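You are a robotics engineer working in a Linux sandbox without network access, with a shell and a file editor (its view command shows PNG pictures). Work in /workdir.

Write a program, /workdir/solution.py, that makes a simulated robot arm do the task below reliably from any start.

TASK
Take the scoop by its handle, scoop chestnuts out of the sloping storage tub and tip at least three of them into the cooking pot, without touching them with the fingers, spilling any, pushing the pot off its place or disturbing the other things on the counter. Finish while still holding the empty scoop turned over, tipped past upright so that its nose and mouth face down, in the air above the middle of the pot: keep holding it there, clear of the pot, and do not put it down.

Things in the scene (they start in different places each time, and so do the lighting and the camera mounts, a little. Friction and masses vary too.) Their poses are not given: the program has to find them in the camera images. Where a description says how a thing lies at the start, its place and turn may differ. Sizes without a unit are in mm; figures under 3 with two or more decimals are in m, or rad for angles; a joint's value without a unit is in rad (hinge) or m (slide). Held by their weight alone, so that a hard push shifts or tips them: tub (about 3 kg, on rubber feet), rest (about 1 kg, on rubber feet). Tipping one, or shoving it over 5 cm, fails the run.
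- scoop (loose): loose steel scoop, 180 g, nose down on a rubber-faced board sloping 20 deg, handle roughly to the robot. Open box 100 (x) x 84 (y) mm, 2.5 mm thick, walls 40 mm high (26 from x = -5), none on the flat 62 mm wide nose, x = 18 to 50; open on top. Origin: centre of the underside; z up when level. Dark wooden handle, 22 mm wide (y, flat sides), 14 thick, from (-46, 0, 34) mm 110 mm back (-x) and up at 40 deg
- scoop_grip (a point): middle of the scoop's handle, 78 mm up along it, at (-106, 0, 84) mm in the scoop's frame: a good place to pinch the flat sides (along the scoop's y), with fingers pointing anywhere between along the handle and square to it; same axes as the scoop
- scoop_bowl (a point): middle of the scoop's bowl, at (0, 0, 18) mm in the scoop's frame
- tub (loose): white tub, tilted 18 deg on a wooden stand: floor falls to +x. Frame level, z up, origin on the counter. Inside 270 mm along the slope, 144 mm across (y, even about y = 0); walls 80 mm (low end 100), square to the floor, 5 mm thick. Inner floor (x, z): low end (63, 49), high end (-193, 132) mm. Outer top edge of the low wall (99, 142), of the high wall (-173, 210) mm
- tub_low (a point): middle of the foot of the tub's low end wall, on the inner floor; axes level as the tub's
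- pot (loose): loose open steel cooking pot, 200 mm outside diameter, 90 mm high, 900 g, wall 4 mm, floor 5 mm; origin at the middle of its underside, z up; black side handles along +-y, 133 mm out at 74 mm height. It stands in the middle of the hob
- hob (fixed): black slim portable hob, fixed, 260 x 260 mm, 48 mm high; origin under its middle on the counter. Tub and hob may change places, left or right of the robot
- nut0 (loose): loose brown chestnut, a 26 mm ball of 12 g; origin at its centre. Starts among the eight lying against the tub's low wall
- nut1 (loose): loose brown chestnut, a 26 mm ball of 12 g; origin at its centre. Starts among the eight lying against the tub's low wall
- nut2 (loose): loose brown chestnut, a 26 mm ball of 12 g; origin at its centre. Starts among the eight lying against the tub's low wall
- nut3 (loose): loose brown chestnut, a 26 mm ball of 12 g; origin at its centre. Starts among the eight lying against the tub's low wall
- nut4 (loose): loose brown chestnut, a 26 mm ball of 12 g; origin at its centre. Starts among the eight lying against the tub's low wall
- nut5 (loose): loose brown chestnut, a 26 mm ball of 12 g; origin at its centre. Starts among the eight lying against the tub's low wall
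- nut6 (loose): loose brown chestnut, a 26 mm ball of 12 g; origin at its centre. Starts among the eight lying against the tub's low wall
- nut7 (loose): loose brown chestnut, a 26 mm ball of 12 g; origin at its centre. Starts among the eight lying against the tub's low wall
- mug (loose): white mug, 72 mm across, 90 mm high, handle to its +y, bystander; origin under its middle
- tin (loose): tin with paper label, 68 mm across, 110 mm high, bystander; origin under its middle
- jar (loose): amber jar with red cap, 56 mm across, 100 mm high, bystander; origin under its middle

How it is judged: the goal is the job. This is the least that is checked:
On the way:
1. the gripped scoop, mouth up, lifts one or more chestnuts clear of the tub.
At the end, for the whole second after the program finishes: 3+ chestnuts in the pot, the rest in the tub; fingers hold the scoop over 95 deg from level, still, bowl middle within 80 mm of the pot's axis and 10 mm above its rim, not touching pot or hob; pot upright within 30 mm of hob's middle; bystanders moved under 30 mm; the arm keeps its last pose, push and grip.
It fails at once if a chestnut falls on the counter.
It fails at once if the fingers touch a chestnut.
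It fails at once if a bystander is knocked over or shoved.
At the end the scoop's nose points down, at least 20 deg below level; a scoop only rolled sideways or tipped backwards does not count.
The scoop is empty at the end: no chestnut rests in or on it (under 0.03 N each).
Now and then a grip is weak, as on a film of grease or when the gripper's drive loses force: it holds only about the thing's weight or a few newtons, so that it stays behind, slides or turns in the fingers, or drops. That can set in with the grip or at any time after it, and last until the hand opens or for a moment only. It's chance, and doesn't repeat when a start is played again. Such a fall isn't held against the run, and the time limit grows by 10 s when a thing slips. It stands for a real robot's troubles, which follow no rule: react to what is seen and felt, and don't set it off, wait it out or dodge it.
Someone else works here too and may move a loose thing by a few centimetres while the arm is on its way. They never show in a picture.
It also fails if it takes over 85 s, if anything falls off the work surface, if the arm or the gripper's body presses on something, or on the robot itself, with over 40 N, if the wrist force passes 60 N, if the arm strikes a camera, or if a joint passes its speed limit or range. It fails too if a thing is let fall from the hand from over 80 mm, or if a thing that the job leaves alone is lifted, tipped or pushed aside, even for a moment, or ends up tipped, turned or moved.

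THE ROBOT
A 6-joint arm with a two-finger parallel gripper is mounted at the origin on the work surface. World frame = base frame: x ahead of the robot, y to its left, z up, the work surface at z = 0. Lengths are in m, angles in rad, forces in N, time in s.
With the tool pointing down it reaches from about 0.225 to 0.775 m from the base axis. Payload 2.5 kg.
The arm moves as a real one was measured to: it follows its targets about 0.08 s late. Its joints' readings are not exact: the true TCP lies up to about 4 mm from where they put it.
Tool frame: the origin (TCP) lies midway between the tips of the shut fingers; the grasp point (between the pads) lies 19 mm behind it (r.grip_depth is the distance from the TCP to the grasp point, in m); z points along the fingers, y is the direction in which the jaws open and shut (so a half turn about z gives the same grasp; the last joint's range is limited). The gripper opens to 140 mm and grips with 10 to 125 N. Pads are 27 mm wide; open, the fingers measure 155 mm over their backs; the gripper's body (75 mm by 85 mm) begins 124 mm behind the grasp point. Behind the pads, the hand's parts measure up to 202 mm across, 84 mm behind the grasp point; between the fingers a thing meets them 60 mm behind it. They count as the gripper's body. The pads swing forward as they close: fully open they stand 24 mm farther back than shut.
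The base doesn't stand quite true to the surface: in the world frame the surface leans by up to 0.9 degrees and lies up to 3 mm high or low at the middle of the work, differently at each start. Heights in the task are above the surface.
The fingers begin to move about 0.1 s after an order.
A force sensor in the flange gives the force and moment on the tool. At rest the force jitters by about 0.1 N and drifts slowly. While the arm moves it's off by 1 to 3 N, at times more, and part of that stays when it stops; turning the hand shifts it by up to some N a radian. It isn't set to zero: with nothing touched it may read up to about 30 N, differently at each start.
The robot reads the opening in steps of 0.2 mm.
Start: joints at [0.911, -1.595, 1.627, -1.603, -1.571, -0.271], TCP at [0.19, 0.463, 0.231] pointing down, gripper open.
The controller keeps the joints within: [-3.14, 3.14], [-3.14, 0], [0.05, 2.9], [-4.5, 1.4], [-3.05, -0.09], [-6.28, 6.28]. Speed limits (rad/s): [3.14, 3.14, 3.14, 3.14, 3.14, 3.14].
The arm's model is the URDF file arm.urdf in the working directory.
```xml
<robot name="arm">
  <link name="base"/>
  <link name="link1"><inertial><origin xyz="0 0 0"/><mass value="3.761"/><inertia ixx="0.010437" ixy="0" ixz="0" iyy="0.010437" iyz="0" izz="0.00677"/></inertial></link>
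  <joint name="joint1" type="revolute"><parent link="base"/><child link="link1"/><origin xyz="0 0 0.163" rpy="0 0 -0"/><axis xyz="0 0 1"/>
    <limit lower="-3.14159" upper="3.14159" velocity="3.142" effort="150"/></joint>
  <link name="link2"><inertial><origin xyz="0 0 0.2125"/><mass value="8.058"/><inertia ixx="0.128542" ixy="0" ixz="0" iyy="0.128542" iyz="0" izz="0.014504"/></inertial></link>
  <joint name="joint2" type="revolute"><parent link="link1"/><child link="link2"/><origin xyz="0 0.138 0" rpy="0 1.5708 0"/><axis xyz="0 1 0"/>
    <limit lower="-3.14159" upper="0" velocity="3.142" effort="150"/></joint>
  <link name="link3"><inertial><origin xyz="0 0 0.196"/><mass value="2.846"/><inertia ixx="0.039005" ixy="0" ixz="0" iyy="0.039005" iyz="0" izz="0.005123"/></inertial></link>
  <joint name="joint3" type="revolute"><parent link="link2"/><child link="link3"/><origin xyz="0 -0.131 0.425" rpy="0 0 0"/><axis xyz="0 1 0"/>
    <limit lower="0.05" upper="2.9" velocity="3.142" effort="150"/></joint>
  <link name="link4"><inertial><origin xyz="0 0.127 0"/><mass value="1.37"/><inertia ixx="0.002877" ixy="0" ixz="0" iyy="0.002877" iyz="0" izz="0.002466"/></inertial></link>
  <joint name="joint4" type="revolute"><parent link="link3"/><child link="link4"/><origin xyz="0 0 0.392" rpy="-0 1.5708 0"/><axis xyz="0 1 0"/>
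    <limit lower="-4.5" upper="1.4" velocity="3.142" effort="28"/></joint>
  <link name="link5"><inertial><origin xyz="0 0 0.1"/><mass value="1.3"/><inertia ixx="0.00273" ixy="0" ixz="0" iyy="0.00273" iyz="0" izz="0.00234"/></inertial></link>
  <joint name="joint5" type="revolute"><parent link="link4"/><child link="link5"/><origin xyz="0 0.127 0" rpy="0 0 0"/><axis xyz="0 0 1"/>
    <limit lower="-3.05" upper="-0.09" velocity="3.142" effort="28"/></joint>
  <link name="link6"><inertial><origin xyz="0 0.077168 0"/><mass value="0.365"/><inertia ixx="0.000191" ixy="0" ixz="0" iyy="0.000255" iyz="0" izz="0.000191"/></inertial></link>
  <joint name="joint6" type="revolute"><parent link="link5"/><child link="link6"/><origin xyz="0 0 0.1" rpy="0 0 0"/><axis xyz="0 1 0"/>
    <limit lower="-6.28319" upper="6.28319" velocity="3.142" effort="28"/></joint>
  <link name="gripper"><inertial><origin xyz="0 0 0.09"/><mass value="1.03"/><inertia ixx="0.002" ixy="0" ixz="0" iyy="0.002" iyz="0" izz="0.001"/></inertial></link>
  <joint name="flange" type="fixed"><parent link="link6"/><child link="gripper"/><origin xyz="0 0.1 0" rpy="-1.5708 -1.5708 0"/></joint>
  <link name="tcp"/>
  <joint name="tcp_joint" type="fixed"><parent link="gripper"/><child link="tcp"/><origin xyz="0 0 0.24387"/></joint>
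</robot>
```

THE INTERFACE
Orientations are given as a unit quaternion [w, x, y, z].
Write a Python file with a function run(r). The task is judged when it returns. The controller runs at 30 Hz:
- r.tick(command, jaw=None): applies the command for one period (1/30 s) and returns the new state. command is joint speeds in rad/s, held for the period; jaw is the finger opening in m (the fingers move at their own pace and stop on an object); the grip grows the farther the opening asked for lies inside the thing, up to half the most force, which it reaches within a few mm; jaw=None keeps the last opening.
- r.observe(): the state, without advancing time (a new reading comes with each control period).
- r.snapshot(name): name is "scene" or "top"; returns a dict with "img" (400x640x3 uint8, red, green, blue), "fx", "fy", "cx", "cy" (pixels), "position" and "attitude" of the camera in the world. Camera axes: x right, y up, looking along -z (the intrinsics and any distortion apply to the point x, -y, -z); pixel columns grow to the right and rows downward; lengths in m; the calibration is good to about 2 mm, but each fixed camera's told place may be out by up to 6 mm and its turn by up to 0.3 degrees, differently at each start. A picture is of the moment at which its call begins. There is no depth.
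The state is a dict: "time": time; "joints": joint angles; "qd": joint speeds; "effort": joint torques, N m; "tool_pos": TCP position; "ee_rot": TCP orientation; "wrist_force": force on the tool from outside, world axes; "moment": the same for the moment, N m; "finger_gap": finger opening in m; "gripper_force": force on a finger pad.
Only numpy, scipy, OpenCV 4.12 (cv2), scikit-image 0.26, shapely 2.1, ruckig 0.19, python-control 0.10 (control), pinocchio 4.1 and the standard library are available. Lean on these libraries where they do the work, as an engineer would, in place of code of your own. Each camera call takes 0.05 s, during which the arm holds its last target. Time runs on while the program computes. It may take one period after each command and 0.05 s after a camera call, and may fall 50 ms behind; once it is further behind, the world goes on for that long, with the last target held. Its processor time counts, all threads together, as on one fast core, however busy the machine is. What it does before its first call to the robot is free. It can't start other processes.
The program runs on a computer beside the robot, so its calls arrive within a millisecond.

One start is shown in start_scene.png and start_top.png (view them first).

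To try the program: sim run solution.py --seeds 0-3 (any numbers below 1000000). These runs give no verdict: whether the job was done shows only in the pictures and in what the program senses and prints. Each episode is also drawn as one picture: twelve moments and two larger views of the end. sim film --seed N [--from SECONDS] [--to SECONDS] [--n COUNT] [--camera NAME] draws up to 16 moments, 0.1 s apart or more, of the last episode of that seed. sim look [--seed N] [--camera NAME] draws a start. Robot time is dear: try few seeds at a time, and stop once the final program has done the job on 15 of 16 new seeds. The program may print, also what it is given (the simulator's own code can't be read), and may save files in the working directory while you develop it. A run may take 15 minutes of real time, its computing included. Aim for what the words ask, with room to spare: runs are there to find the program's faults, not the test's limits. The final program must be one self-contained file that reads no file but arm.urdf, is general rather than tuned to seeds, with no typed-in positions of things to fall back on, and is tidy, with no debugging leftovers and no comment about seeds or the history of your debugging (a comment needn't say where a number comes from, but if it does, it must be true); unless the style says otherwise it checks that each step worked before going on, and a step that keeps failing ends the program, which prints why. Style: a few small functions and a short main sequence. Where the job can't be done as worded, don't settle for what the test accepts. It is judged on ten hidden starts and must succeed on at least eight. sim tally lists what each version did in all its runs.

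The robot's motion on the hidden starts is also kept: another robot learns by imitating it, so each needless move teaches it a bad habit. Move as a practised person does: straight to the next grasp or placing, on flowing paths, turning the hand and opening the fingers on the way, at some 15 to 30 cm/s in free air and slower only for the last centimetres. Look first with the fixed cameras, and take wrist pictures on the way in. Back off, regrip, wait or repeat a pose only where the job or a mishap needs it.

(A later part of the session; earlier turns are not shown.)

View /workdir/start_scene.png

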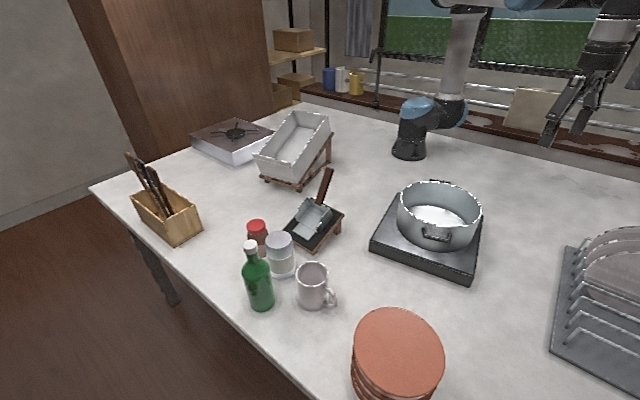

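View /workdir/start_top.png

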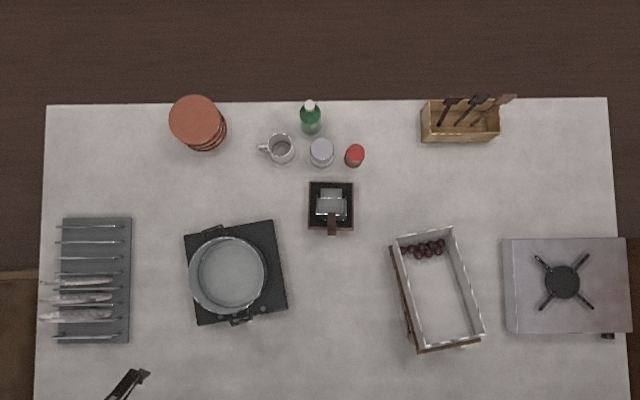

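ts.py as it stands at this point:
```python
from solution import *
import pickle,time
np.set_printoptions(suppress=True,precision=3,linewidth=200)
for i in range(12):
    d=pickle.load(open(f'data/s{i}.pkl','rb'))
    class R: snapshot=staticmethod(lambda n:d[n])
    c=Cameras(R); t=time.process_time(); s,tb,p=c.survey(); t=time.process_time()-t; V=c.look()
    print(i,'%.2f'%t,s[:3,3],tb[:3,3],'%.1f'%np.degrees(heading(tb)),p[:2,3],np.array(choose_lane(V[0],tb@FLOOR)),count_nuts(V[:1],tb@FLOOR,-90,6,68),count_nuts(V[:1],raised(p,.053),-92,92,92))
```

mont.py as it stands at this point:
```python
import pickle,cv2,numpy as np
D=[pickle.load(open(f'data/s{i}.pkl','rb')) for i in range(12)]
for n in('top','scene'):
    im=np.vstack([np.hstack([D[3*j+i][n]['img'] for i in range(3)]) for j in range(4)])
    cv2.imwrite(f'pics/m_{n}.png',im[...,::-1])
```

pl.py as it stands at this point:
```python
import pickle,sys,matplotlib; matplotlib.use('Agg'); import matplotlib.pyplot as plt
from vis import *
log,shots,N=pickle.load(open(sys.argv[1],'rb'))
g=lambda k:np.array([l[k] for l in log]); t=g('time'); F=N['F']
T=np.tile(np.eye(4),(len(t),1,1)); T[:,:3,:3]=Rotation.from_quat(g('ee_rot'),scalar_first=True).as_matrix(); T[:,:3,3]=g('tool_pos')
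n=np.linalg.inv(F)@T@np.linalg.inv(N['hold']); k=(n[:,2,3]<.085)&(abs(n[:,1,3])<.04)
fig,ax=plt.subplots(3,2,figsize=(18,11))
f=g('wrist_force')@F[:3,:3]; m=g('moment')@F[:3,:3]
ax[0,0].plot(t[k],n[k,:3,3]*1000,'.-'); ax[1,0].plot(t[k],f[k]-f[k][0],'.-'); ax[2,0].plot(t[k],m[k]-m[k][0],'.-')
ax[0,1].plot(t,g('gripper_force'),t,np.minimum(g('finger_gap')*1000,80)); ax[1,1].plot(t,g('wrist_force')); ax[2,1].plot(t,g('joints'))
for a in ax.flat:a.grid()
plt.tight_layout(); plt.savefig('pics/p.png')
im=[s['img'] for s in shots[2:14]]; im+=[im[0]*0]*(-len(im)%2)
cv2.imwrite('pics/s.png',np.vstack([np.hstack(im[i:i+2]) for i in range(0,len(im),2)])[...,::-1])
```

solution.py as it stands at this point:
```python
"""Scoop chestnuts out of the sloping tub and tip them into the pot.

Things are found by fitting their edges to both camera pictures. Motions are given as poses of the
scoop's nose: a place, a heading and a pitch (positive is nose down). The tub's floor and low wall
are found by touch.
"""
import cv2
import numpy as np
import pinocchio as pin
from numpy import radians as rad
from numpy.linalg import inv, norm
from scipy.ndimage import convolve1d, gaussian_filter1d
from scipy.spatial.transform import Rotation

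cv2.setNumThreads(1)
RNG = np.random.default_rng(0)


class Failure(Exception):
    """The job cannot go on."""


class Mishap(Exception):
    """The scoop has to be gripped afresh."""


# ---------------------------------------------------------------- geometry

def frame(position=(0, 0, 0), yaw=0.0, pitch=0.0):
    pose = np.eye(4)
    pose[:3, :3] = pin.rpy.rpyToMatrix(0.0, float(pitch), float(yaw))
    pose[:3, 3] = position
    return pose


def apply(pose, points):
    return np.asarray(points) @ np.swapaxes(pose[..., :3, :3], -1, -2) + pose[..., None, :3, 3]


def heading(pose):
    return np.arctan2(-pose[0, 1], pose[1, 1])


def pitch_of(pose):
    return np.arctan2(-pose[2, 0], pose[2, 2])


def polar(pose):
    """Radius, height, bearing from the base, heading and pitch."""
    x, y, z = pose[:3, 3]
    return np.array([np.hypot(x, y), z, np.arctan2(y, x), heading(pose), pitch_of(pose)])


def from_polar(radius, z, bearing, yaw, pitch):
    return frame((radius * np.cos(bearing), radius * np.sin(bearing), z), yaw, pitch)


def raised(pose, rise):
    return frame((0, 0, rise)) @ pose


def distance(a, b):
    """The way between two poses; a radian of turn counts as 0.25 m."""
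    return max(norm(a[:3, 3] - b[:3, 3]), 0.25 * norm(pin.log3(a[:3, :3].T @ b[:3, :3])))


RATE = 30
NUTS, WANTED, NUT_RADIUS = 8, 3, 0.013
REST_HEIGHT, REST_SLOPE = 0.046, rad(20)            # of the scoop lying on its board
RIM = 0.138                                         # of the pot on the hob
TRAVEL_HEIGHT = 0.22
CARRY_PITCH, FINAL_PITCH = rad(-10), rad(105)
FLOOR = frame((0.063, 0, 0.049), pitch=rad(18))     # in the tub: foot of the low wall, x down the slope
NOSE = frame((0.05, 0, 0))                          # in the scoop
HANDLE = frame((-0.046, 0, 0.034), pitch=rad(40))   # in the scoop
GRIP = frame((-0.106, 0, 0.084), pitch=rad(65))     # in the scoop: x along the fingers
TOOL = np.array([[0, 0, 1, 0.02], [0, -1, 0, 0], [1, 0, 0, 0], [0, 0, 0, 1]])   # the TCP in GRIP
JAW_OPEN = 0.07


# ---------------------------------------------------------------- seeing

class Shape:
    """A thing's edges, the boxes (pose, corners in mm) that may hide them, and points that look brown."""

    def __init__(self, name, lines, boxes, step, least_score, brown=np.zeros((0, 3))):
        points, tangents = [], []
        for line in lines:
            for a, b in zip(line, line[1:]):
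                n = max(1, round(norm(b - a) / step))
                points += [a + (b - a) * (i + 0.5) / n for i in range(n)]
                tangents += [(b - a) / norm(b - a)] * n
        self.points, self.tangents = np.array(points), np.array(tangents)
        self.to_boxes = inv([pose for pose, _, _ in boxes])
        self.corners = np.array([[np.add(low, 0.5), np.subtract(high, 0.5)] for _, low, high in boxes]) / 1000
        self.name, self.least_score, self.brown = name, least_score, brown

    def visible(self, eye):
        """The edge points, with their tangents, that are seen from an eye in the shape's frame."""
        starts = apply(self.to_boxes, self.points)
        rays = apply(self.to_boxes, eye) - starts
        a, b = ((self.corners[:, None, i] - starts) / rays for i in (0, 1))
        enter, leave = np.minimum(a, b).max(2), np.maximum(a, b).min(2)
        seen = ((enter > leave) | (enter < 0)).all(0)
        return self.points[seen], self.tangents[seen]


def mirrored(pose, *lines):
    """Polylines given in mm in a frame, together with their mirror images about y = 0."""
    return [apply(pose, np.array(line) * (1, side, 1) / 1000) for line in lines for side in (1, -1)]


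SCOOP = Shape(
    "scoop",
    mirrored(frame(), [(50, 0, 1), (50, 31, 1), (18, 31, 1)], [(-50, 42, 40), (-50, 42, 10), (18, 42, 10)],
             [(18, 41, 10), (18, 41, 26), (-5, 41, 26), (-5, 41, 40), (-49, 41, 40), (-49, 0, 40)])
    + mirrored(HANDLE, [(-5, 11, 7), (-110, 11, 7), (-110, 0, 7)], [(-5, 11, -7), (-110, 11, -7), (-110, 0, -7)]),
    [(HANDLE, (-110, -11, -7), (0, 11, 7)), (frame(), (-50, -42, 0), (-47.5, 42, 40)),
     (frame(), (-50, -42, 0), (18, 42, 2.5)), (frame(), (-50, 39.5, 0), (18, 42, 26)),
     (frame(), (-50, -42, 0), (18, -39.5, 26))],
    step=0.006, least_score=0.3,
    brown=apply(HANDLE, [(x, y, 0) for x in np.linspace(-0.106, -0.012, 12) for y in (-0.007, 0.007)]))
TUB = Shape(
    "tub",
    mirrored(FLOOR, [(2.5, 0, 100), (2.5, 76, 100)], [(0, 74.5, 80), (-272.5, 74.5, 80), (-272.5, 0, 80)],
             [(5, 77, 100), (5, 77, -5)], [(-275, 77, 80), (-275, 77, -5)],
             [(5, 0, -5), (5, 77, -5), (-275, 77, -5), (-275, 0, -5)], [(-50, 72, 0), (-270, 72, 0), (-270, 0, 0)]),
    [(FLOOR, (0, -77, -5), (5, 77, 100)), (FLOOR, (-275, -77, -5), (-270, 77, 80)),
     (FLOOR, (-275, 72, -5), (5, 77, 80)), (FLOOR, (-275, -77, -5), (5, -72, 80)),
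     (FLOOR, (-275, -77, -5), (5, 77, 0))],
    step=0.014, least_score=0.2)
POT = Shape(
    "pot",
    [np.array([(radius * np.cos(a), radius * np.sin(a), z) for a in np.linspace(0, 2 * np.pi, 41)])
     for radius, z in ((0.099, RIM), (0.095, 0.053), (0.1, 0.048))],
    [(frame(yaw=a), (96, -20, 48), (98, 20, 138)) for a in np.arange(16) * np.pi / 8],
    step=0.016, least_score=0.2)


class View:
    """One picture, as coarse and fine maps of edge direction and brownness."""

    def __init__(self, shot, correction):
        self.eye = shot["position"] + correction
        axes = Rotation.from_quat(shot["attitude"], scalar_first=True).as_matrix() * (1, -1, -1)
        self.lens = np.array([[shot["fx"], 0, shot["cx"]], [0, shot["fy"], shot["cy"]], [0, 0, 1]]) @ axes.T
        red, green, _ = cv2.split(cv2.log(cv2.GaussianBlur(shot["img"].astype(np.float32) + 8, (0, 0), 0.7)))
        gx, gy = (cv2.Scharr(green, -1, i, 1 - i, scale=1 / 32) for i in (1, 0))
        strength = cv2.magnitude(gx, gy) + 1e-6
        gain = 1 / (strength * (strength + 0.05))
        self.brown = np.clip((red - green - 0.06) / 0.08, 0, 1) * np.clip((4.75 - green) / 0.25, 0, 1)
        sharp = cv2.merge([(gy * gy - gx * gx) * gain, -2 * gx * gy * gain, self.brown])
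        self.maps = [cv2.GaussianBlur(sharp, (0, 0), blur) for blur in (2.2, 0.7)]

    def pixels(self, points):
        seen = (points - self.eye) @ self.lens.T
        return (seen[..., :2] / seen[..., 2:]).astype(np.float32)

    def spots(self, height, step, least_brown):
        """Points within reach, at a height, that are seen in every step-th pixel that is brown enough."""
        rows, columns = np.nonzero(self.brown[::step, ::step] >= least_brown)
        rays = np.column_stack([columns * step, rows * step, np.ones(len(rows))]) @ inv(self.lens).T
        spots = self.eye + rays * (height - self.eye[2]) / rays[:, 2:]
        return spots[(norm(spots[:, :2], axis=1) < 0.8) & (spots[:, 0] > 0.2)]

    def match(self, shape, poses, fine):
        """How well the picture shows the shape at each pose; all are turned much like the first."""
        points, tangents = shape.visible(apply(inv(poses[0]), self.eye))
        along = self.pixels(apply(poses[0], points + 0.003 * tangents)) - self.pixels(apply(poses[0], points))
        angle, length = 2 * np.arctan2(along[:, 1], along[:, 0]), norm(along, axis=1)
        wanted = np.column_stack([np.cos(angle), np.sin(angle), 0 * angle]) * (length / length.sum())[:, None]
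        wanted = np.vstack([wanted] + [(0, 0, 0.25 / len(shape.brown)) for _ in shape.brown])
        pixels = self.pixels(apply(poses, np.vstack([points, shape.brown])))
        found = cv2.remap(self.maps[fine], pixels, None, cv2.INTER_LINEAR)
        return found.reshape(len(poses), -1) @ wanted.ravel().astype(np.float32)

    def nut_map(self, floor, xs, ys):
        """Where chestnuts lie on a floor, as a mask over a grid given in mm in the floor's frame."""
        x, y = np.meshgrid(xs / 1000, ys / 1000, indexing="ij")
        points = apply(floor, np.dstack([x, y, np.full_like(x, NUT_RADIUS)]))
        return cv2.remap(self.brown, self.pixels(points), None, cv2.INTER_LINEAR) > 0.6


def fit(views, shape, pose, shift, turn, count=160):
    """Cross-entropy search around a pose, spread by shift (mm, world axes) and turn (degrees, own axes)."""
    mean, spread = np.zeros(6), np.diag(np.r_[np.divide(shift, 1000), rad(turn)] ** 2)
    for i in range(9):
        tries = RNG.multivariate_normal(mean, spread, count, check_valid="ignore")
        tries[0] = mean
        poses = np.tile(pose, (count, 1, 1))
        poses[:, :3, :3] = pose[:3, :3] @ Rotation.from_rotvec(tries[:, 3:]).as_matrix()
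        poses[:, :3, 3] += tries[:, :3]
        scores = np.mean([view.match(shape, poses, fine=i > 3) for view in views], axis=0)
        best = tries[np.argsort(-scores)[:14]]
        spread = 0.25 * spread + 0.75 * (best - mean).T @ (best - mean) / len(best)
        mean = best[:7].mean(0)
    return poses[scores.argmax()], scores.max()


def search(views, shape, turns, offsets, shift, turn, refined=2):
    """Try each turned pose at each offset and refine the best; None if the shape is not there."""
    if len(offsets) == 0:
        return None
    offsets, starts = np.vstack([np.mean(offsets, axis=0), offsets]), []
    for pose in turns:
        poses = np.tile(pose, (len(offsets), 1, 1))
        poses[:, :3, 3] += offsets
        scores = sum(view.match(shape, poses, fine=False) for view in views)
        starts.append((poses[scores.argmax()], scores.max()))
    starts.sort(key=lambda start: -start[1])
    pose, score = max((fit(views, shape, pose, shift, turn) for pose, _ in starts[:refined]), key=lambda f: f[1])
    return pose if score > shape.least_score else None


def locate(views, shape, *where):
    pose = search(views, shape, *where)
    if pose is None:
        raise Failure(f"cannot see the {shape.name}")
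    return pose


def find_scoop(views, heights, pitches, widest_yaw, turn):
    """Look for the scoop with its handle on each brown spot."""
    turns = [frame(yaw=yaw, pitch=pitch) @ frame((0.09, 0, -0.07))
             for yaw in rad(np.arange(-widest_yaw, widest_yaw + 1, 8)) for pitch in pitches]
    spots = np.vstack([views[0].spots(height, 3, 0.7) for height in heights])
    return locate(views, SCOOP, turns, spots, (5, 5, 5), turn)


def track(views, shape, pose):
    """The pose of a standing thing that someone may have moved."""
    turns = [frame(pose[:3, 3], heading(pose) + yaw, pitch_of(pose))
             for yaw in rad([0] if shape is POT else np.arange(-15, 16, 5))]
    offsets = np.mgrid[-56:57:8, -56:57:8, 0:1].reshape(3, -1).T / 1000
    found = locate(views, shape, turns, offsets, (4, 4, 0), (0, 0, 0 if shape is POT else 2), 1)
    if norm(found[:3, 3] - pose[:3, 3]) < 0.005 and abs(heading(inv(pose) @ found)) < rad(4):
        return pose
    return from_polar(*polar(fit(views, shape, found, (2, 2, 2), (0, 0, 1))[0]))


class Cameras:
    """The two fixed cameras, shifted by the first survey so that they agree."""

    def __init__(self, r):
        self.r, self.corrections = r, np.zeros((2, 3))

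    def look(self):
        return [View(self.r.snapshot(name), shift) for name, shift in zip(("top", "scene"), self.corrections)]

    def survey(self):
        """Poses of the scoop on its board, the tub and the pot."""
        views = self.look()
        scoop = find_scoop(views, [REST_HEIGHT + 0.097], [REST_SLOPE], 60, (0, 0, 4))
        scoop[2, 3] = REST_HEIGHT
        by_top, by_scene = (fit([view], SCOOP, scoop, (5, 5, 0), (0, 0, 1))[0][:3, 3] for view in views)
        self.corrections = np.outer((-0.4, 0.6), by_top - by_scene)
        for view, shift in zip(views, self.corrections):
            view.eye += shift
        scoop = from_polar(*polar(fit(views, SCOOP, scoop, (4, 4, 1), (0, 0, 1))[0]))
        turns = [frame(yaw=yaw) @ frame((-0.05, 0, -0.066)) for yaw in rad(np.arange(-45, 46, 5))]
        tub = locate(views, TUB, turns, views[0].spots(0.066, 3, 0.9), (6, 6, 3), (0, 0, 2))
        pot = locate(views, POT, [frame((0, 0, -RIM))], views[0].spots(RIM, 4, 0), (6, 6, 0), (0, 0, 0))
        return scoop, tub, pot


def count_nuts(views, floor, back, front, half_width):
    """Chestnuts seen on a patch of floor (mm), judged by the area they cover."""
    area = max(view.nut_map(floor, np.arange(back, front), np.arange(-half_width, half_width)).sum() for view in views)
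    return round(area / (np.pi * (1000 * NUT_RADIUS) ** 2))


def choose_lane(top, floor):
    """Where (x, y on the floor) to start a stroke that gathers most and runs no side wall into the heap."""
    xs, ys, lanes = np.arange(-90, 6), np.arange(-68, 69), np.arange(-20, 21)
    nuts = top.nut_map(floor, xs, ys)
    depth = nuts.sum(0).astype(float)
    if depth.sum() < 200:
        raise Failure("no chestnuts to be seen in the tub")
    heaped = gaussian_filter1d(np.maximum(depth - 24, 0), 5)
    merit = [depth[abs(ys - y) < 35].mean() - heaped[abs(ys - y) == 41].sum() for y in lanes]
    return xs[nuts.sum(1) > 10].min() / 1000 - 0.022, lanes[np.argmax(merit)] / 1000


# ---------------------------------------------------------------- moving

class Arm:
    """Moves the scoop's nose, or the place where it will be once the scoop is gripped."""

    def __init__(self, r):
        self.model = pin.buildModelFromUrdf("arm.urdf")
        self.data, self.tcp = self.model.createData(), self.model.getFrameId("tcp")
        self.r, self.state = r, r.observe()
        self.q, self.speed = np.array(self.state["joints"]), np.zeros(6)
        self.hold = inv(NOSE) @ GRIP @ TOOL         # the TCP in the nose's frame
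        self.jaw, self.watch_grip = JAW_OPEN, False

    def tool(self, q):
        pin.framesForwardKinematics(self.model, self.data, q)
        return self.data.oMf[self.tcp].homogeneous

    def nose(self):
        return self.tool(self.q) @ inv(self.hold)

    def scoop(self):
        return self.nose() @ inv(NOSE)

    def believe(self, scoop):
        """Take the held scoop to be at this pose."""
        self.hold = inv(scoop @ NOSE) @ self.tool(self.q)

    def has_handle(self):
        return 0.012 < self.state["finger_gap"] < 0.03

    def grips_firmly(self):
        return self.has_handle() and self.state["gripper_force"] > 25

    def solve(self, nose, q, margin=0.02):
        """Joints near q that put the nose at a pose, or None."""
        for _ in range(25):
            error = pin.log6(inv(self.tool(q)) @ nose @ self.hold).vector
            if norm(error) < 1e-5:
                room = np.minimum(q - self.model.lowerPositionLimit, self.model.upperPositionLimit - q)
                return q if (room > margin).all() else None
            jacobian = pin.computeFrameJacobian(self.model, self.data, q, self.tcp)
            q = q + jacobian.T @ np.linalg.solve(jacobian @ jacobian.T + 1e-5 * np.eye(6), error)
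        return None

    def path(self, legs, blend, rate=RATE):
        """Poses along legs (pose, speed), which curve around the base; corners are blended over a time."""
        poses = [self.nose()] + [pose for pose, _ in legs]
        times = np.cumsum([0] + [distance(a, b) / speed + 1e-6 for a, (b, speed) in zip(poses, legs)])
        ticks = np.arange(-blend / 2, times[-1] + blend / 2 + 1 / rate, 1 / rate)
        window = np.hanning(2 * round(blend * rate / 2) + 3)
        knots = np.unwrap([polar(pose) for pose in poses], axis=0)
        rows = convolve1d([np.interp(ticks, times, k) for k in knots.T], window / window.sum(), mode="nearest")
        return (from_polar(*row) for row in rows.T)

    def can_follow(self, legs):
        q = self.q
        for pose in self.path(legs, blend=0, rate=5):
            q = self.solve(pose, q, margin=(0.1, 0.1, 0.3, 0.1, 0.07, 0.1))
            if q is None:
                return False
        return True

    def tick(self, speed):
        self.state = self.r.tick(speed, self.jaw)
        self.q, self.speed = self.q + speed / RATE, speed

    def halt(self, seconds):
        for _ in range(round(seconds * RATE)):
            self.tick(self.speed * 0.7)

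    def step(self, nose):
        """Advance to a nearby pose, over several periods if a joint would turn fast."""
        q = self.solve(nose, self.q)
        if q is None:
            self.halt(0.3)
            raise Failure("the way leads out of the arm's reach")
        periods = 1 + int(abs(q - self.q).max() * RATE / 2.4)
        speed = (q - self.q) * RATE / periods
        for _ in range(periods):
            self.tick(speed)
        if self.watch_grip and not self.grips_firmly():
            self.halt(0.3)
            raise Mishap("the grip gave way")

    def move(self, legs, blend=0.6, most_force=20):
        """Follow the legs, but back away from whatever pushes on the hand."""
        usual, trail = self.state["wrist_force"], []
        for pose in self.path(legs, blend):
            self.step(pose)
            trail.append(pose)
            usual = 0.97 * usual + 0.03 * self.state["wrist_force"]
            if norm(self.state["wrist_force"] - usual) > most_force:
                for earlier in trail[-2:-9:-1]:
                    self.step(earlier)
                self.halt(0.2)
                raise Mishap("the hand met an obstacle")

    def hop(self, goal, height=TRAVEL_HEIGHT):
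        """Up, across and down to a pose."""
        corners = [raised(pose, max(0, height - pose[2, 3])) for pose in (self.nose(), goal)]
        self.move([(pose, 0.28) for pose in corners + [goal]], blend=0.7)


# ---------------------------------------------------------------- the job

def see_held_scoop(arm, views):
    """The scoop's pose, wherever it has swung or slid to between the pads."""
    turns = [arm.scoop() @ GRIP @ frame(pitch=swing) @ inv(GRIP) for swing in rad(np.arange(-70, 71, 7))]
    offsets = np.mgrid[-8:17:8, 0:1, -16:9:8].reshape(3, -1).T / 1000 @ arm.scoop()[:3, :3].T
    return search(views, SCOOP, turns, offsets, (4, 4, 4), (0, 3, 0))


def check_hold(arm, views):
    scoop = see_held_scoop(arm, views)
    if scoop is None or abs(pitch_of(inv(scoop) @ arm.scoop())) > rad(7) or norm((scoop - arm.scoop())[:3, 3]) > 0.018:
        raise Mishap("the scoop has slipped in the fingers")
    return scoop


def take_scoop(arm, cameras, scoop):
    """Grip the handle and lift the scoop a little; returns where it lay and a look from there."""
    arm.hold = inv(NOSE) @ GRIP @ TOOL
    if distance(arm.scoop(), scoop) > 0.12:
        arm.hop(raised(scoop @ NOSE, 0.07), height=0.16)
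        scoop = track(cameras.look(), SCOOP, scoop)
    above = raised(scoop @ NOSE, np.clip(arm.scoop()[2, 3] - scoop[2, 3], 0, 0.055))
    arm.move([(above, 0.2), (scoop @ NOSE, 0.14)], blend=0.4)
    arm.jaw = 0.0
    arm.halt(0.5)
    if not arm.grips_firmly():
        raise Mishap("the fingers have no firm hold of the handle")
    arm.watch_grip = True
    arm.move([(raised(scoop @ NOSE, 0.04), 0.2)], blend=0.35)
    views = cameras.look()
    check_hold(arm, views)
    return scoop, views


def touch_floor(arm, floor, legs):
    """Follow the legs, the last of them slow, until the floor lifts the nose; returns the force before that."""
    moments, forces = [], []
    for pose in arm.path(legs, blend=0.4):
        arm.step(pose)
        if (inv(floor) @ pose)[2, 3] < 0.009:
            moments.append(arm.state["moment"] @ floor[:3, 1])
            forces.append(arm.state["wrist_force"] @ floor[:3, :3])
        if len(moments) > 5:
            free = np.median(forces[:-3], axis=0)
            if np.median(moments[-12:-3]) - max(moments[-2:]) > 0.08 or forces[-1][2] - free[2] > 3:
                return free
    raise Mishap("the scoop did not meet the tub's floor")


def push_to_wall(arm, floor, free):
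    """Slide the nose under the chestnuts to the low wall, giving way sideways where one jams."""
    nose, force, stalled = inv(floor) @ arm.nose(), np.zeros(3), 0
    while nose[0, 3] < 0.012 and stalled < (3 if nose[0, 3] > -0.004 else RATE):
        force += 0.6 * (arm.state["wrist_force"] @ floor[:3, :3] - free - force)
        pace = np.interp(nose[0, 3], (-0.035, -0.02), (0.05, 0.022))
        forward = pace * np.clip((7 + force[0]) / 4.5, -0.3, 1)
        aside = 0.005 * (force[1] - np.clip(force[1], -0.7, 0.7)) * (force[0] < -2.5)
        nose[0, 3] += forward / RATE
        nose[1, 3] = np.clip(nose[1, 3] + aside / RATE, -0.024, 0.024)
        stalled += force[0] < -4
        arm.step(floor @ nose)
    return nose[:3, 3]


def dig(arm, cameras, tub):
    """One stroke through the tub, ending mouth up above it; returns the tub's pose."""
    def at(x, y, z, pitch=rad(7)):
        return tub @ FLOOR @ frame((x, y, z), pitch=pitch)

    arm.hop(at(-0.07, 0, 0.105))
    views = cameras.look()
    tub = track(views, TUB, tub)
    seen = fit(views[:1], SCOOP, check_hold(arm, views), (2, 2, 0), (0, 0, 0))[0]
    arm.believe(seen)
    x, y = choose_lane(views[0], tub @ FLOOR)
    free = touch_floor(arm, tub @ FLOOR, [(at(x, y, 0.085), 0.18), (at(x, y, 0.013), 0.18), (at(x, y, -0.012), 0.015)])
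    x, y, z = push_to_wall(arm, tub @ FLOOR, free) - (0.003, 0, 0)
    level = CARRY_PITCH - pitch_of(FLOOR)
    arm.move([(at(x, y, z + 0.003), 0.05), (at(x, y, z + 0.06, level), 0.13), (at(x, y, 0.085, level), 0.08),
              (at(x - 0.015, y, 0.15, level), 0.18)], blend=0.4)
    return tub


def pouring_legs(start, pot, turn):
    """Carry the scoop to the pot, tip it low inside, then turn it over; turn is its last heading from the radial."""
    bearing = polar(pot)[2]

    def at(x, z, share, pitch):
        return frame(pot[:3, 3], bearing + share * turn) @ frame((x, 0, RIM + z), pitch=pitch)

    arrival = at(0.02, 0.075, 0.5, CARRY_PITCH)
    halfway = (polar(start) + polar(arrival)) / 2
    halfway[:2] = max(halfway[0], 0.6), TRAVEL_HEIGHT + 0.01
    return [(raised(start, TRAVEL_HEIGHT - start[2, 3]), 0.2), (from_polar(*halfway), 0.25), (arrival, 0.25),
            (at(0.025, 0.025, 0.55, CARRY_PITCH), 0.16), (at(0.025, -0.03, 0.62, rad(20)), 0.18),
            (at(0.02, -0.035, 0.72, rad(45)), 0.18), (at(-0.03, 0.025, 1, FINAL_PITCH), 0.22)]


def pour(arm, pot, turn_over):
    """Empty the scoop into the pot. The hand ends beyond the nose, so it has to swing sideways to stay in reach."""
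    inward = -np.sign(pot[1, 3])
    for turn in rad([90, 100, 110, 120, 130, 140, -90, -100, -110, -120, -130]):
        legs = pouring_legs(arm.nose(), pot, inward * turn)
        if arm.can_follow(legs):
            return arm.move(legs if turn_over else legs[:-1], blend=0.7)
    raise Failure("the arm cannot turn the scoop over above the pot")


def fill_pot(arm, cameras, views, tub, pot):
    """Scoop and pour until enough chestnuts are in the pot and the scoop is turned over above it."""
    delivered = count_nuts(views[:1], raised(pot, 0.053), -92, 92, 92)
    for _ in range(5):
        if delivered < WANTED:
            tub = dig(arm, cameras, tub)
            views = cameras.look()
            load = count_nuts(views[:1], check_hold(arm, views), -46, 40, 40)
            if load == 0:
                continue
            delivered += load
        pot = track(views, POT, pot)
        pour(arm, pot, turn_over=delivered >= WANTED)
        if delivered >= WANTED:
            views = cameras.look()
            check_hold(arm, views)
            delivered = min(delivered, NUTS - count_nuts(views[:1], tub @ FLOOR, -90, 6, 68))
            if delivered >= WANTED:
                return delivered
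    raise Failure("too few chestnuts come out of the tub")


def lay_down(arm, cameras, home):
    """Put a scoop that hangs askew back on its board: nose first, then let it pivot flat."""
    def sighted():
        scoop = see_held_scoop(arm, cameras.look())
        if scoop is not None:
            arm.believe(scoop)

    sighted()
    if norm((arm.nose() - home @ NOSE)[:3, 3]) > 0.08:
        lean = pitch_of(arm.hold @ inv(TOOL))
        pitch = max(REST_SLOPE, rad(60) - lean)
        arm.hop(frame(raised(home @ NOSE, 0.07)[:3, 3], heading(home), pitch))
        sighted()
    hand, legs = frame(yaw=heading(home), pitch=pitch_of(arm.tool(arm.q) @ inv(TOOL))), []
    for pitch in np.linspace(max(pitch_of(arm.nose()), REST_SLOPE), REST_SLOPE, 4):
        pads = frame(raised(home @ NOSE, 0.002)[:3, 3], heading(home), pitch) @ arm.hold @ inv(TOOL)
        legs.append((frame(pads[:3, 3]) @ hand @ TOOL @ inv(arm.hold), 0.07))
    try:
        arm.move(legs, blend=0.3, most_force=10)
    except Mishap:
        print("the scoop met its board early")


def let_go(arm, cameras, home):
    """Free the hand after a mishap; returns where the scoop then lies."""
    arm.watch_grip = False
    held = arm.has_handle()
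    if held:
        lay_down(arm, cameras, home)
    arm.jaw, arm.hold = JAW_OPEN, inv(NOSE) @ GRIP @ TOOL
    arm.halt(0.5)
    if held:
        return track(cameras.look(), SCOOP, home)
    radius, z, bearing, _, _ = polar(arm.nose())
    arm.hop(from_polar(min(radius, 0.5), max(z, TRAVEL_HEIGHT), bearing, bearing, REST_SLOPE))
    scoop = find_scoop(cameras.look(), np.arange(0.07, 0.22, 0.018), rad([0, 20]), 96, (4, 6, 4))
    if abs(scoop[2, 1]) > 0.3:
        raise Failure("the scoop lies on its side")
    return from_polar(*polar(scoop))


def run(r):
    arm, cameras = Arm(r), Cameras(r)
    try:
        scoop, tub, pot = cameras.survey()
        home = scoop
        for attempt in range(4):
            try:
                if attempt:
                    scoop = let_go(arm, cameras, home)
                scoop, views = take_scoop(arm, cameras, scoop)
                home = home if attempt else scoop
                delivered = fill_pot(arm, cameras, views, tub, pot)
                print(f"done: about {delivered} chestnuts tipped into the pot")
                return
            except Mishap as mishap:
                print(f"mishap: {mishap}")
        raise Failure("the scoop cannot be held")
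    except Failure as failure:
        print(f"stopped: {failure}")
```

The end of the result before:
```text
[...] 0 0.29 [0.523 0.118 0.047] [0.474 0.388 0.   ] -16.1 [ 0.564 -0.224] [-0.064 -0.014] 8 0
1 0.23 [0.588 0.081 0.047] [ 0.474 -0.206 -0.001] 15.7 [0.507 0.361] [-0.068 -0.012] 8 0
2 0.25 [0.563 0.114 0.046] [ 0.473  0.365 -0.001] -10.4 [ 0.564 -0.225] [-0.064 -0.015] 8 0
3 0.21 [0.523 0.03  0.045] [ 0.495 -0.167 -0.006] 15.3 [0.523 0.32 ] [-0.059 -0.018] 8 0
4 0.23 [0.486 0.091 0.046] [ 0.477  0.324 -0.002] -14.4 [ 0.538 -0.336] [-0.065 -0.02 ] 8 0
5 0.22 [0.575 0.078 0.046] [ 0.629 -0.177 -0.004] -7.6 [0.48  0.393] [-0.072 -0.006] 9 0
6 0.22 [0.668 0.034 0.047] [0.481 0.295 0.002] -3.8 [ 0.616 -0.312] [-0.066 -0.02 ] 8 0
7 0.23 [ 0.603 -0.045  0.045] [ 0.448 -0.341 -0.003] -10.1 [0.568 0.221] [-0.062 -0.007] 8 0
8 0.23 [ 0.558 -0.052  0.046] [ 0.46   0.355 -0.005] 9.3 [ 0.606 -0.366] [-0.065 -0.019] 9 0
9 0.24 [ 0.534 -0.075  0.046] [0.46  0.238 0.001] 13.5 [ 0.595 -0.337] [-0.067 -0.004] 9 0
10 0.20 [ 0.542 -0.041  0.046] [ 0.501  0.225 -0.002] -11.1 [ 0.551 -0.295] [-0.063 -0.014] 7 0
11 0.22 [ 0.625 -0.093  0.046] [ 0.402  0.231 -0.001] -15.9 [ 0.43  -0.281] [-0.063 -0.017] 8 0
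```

```bash
cd /workdir; cat > tl.py <<'E'
from solution import *
import pickle,matplotlib; matplotlib.use('Agg'); import matplotlib.pyplot as plt
fig,ax=plt.subplots(4,3,figsize=(16,12)); ax=ax.ravel()
for i in range(12):
    d=pickle.load(open(f'data/s{i}.pkl','rb'))
    class R: snapshot=staticmethod(lambda n:d[n])
    c=Cameras(R); s,tb,p=c.survey(); V=c.look(); X,Y=np.array(choose_lane(V[0],tb@FLOOR))*1000
    x,y=np.mgrid[10:-81:-1,80:-81:-1]/1000; px=V[0].pixels(apply(tb@FLOOR,np.stack([x,y,0*x+.013],-1)))
    ax[i].imshow(cv2.remap(d['top']['img'],px,None,cv2.INTER_CUBIC),extent=(80,-80,-80,10)); ax[i].contour(y*1000,x*1000,V[0].nut_map(tb@FLOOR,x[:,0]*1000,y[0]*1000),[.5],colors='g',linewidths=.7)
    ax[i].plot([Y-41,Y-41,Y+41,Y+41],[-30,X,X,-30],'r'); ax[i].set_title('%d %.1f'%(i,Y))
plt.tight_layout(); plt.savefig('pics/p.png')
E
python tl.py
```

View /workdir/pics/p.png

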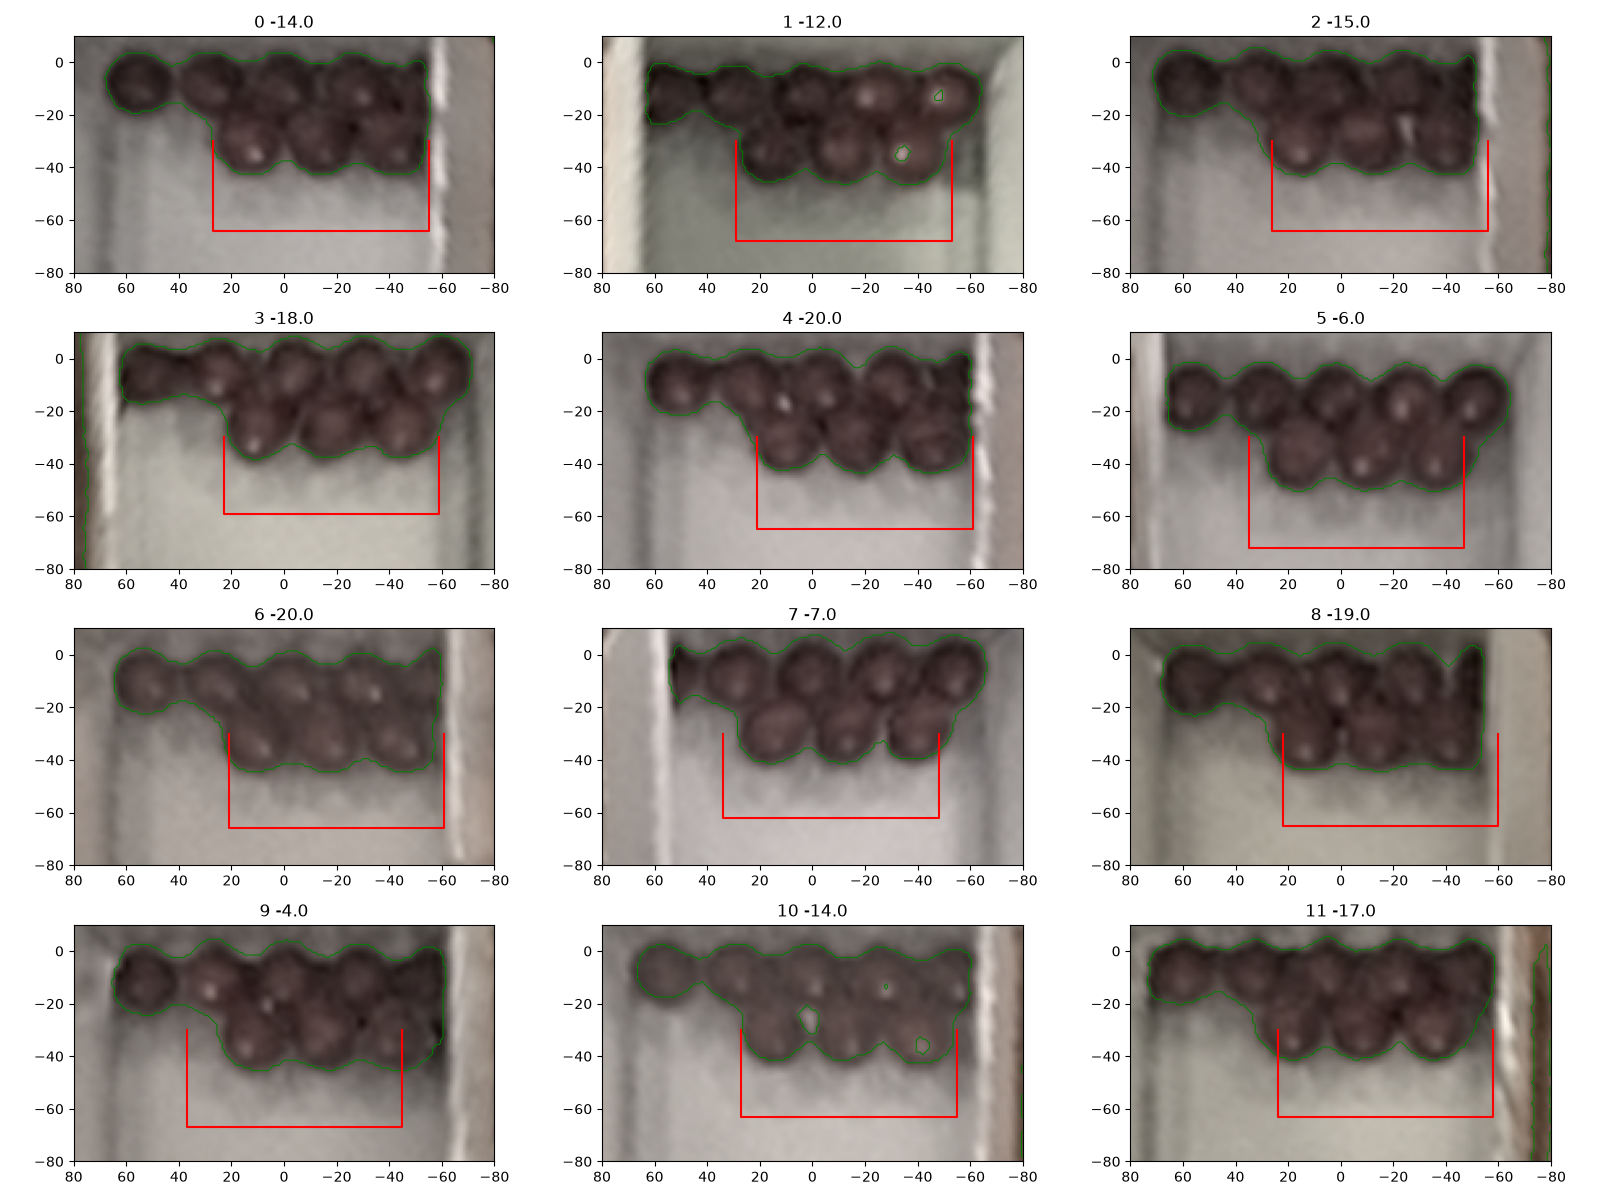

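```bash
cd /workdir; python - <<'E'
s=open('solution.py').read()
a=s.index("def choose_lane"); b=s.index("# ---------------------------------------------------------------- moving")
s=s[:a]+'''def choose_lane(top, floor):
    """Where (x, y on the floor) to start a stroke whose side walls pass either side of the hindmost chestnuts."""
    xs, ys = np.arange(-90, 6), np.arange(-66, 67)
    nuts = top.nut_map(floor, xs, ys)
    rows = np.flatnonzero(nuts.sum(1) > 14)
    if len(rows) == 0:
        raise Failure("no chestnuts to be seen in the tub")
    hindmost = ys[np.nonzero(nuts[rows[0]:rows[0] + 12])[1]]
    taken = max((hindmost[abs(hindmost - y) < 42] for y in range(-25, 26, 5)), key=len)
    return (xs[rows[0]] - 22) / 1000, np.clip(taken.mean(), -20, 20) / 1000


'''+s[b:]
s=s.replace("convolve1d, gaussian_filter1d","convolve1d").replace("nose[0, 3] < 0.012","nose[0, 3] < 0.018")
open('solution.py','w').write(s)
E
python ts.py | cut -c60-; cat solution.py wrap.py > dev.py; sim run dev.py --seeds 0-3
```

```text
4 -0.224] [-0.064 -0.014] 8 0
07 0.361] [-0.067 -0.012] 8 0
.564 -0.225] [-0.064 -0.012] 8 0
23 0.32 ] [-0.059 -0.019] 8 0
.538 -0.336] [-0.064 -0.02 ] 8 0
8  0.393] [-0.071 -0.011] 9 0
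 -0.312] [-0.066 -0.018] 8 0
[0.568 0.221] [-0.062 -0.01 ] 8 0
0.606 -0.366] [-0.065 -0.014] 9 0
595 -0.337] [-0.067 -0.017] 9 0
 [ 0.551 -0.295] [-0.063 -0.014] 7 0
 [ 0.43  -0.281] [-0.062 -0.009] 8 0
seed 0: ran (24.43 s, 0.37 s of it while the program computed)
  peaks (forces smoothed over 0.04 s; joint_speed as a share of its limit): {'wrist_N': 28.08, 'joint_speed': 0.56}
  printed:
    0.0 locate scoop [525.6 118.6  53.3] y24.7 p19.9 0.70
    0.0 locate tub [473.8 388.5   0.3] y-16.1 p-0.0 0.47
    0.0 locate pot [ 563.8 -224.5   -0. ] y-0.0 p-0.0 0.49
    3.5 locate scoop [523.3 117.2  46.9] y26.4 p19.9 0.57
    5.6 see_held_scoop [-8.1 -2.7 -7.9] y0.0 p14.6 0.56
    mishap: the scoop has slipped in the fingers
    5.6 see_held_scoop [-11.   -2.7 -10.1] y0.0 p17.3 0.55
    the scoop met its board early
    7.9 locate scoop [533.9 122.3  46.9] y26.5 p19.9 0.58
    9.6 see_held_scoop [-22.3  -3.5 -26.8] y-0.0 p25.5 0.55
    mishap: the scoop has slipped in the fingers
    9.6 see_held_scoop [-22.6  -3.4 -26.8] y-0.0 p25.6 0.55
    the scoop met its board early
    12.3 locate scoop [528.4 120.   46.9] y26.3 p19.9 0.57
    14.1 see_held_scoop [ 0.2 -1.9 -1.8] y-0.0 p3.5 0.53
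    14.1 count_nuts 0 [0.]
    16.6 locate tub [473.7 389.2   0.3] y-16.3 p-0.0 0.31
    16.6 see_held_scoop [-5.3  0.6 -8.3] y-0.0 p9.0 0.52
    mishap: the scoop has slipped in the fingers
    16.6 see_held_scoop [-5.4  0.6 -8.7] y-0.0 p9.0 0.51
    19.2 see_held_scoop [ 3.4 -2.7  7.5] y0.0 p-9.0 0.57
    21.0 locate scoop [539.2 124.6  46.9] y17.7 p19.9 0.69
    23.0 see_held_scoop [-10.7  -4.1 -12.1] y0.0 p18.5 0.55
    mishap: the scoop has slipped in the fingers
    stopped: the scoop cannot be held
    data/r_0.52402.pkl q [-0.09 -1.7   1.89 -1.84 -1.54 -0.4 ]
seed 1: ran (22.69 s, 0.36 s of it while the program computed)
  peaks (forces smoothed over 0.04 s; joint_speed as a share of its limit): {'wrist_N': 18.02, 'joint_speed': 0.44}
  printed:
    0.0 locate scoop [588.1  79.5  43.2] y-6.6 p20.0 0.59
    0.0 locate tub [ 473.8 -205.8   -0.7] y15.8 p-0.0 0.60
    0.0 locate pot [506.8 360.8   0. ] y-0.0 p-0.0 0.50
    3.8 locate scoop [587.5  81.5  46.7] y-7.2 p20.0 0.56
    5.9 see_held_scoop [-0.6  1.6 -2.8] y-0.0 p4.2 0.53
    5.9 count_nuts 0 [0.]
    8.6 locate tub [ 474.  -205.6   -0.7] y15.5 p-0.0 0.47
    8.6 see_held_scoop [ 1.2  2.8 -1.4] y0.0 p2.2 0.49
    8.6 choose_lane [-67.   -11.93]
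    10.4 touch_floor [-67.  -11.9  -0.7] y0.0 p7.0
    12.7 push_to_wall [  3.1  -11.87  -0.69]
    15.1 see_held_scoop [-0.9 -0.2 -3.7] y0.0 p-1.9 0.56
    15.1 count_nuts 4 [3.74]
    15.1 locate pot [505.5 360.3   0. ] y-0.0 p-0.0 0.50
    21.3 see_held_scoop [-1.8  0.2  0.4] y0.0 p-1.4 0.41
    21.3 count_nuts 1 [0.78]
    done: about 4 chestnuts tipped into the pot
    data/r_0.53862.pkl q [-0.14 -0.76  0.75 -0.29 -0.79  0.22]
seed 2: ran (69.7 s, 0.67 s of it while the program computed)
  peaks (forces smoothed over 0.04 s; joint_speed as a share of its limit): {'wrist_N': 20.85, 'joint_speed': 0.49}
  printed:
    0.0 locate scoop [562.7 114.5  47.5] y-25.9 p20.0 0.70
    0.0 locate tub [473.2 365.3  -0.7] y-10.5 p-0.0 0.46
    0.0 locate pot [ 563.8 -224.5   -0. ] y-0.0 p-0.0 0.52
    3.7 locate scoop [563.5 113.2  45.9] y-25.3 p20.0 0.65
    5.8 see_held_scoop [ 1.   0.2 -0.7] y-0.0 p2.7 0.50
    5.8 count_nuts 0 [0.]
    8.4 locate tub [473.6 365.4  -0.7] y-10.3 p-0.0 0.31
    8.4 see_held_scoop [ -9.5  -1.5 -10.3] y0.0 p12.1 0.51
    mishap: the scoop has slipped in the fingers
    8.4 see_held_scoop [-9.  -1.1 -9.8] y0.0 p11.9 0.51
    11.2 see_held_scoop [ 7.5  0.4 10.1] y-0.0 p-11.3 0.57
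    13.0 locate scoop [589.3 107.6  45.9] y-24.7 p19.9 0.56
    15.1 see_held_scoop [ 0.8  0.4 -1.2] y0.0 p4.6 0.47
    15.1 count_nuts 0 [0.]
    17.8 locate tub [473.4 365.3  -0.7] y-10.4 p-0.0 0.31
    17.8 see_held_scoop [-5.3 -0.4 -6.9] y-0.0 p9.9 0.50
    mishap: the scoop has slipped in the fingers
    17.8 see_held_scoop [ 1.9 -0.2 -0.9] y-0.0 p3.6 0.51
    20.4 see_held_scoop [-0.5  0.5 -1.6] y-0.0 p-1.9 0.54
    22.3 locate scoop [566.8 111.7  45.9] y-27.4 p20.0 0.71
    24.0 see_held_scoop [6.1 1.  0.1] y-0.0 p3.7 0.54
    24.0 count_nuts 0 [0.]
    26.6 locate tub [473.6 365.3  -0.7] y-10.4 p-0.0 0.32
    26.6 see_held_scoop [ 5.9 -0.9 -2.2] y-0.0 p3.0 0.52
    26.6 choose_lane [-64.   -12.46]
    28.6 touch_floor [-64.  -12.4  -2.9] y-0.0 p7.0
    30.4 push_to_wall [ -3.68 -12.48  -2.92]
    32.9 see_held_scoop [-1.   1.2 -2.9] y-0.0 p-1.7 0.57
    32.9 count_nuts 1 [1.32]
    32.9 locate pot [ 563.7 -225.2   -0. ] y-0.0 p-0.0 0.50
    41.2 locate tub [473.9 365.   -0.7] y-10.1 p-0.0 0.31
    41.2 see_held_scoop [-5.   0.5 -5.1] y0.0 p3.5 0.53
    41.2 choose_lane [-65.  20.]
    43.0 touch_floor [-65.   20.    0.1] y-0.0 p7.0
    45.0 push_to_wall [-3.68 19.97  0.14]
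    47.4 see_held_scoop [-0.3  0.7 -3.5] y-0.0 p-2.9 0.57
    47.4 count_nuts 1 [1.27]
    47.4 locate pot [ 563.9 -225.7   -0. ] y-0.0 p-0.0 0.50
    55.9 locate tub [474.2 365.   -0.7] y-10.0 p-0.0 0.31
    55.9 see_held_scoop [-2.6  0.2 -5.2] y0.0 p1.2 0.54
    55.9 choose_lane [-42.    -5.67]
    57.8 touch_floor [-42.   -5.7  -0.6] y-0.0 p7.0
    59.6 push_to_wall [ 4.44 -6.25 -0.58]
    62.0 see_held_scoop [ 1.3 -0.2 -0.1] y0.0 p-3.2 0.59
    62.0 count_nuts 1 [1.04]
    62.0 locate pot [ 563.9 -225.2   -0. ] y-0.0 p-0.0 0.50
    68.2 see_held_scoop [-2.5 -2.1  0.1] y-0.0 p-2.8 0.43
    68.2 count_nuts 2 [1.95]
    done: about 3 chestnuts tipped into the pot
    data/r_0.51755.pkl q [ 0.02 -0.91  0.97 -0.75 -2.64 -0.63]
seed 3: ran (27.25 s, 0.38 s of it while the program computed)
  peaks (forces smoothed over 0.04 s; joint_speed as a share of its limit): {'wrist_N': 28.65, 'joint_speed': 0.29}
  printed:
    0.0 locate scoop [516.5  26.9  35.1] y13.2 p19.9 0.76
    0.0 locate tub [ 495.1 -166.4   -5.3] y15.4 p0.0 0.47
    0.0 locate pot [523.4 319.7  -0. ] y-0.0 p-0.0 0.49
    3.7 locate scoop [523.3  31.4  45.8] y9.6 p19.9 0.66
    5.9 see_held_scoop [-10.8  -1.4 -12.3] y-0.0 p19.5 0.57
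    mishap: the scoop has slipped in the fingers
    5.9 see_held_scoop [-11.   -1.3 -12.7] y-0.0 p19.6 0.59
    the scoop met its board early
    8.2 locate scoop [534.1  26.   45.8] y11.8 p19.9 0.64
    10.0 see_held_scoop [ 2.7 -1.6  0.7] y-0.0 p3.8 0.58
    10.0 count_nuts 0 [0.]
    12.3 locate tub [ 496.4 -169.1   -5.3] y17.4 p0.0 0.34
    12.3 see_held_scoop [-13.2   0.7 -17. ] y0.0 p16.4 0.51
    mishap: the scoop has slipped in the fingers
    12.3 see_held_scoop [-13.    0.9 -16.8] y0.0 p16.5 0.51
    14.8 see_held_scoop [ 9.6 -2.9 19.5] y0.0 p-19.0 0.63
    16.6 locate scoop [566.5  44.6  45.8] y2.7 p19.9 0.52
    19.0 see_held_scoop [-13.9  -1.3 -18.8] y0.0 p19.5 0.52
    mishap: the scoop has slipped in the fingers
    19.0 see_held_scoop [-14.4  -1.1 -18.1] y0.0 p19.5 0.50
    the scoop met its board early
    21.6 locate scoop [533.5  31.9  45.8] y16.3 p19.8 0.62
    23.4 see_held_scoop [-2.8 -3.9 -7.7] y-0.0 p6.0 0.55
    23.4 count_nuts 0 [0.]
    25.8 locate tub [ 496.5 -169.2   -5.3] y17.4 p0.0 0.34
    25.8 see_held_scoop [-20.4  -0.3 -26.1] y-0.0 p19.3 0.50
    mishap: the scoop has slipped in the fingers
    stopped: the scoop cannot be held
    data/r_0.53065.pkl q [-0.71 -1.69  1.57 -1.45 -1.57 -0.98]
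seed 0 drawn, picture: /workdir/pics/film_17_0.png
seed 1 drawn, picture: /workdir/pics/film_17_1.png
seed 2 drawn, picture: /workdir/pics/film_17_2.png
seed 3 drawn, picture: /workdir/pics/film_17_3.png
4 run
```

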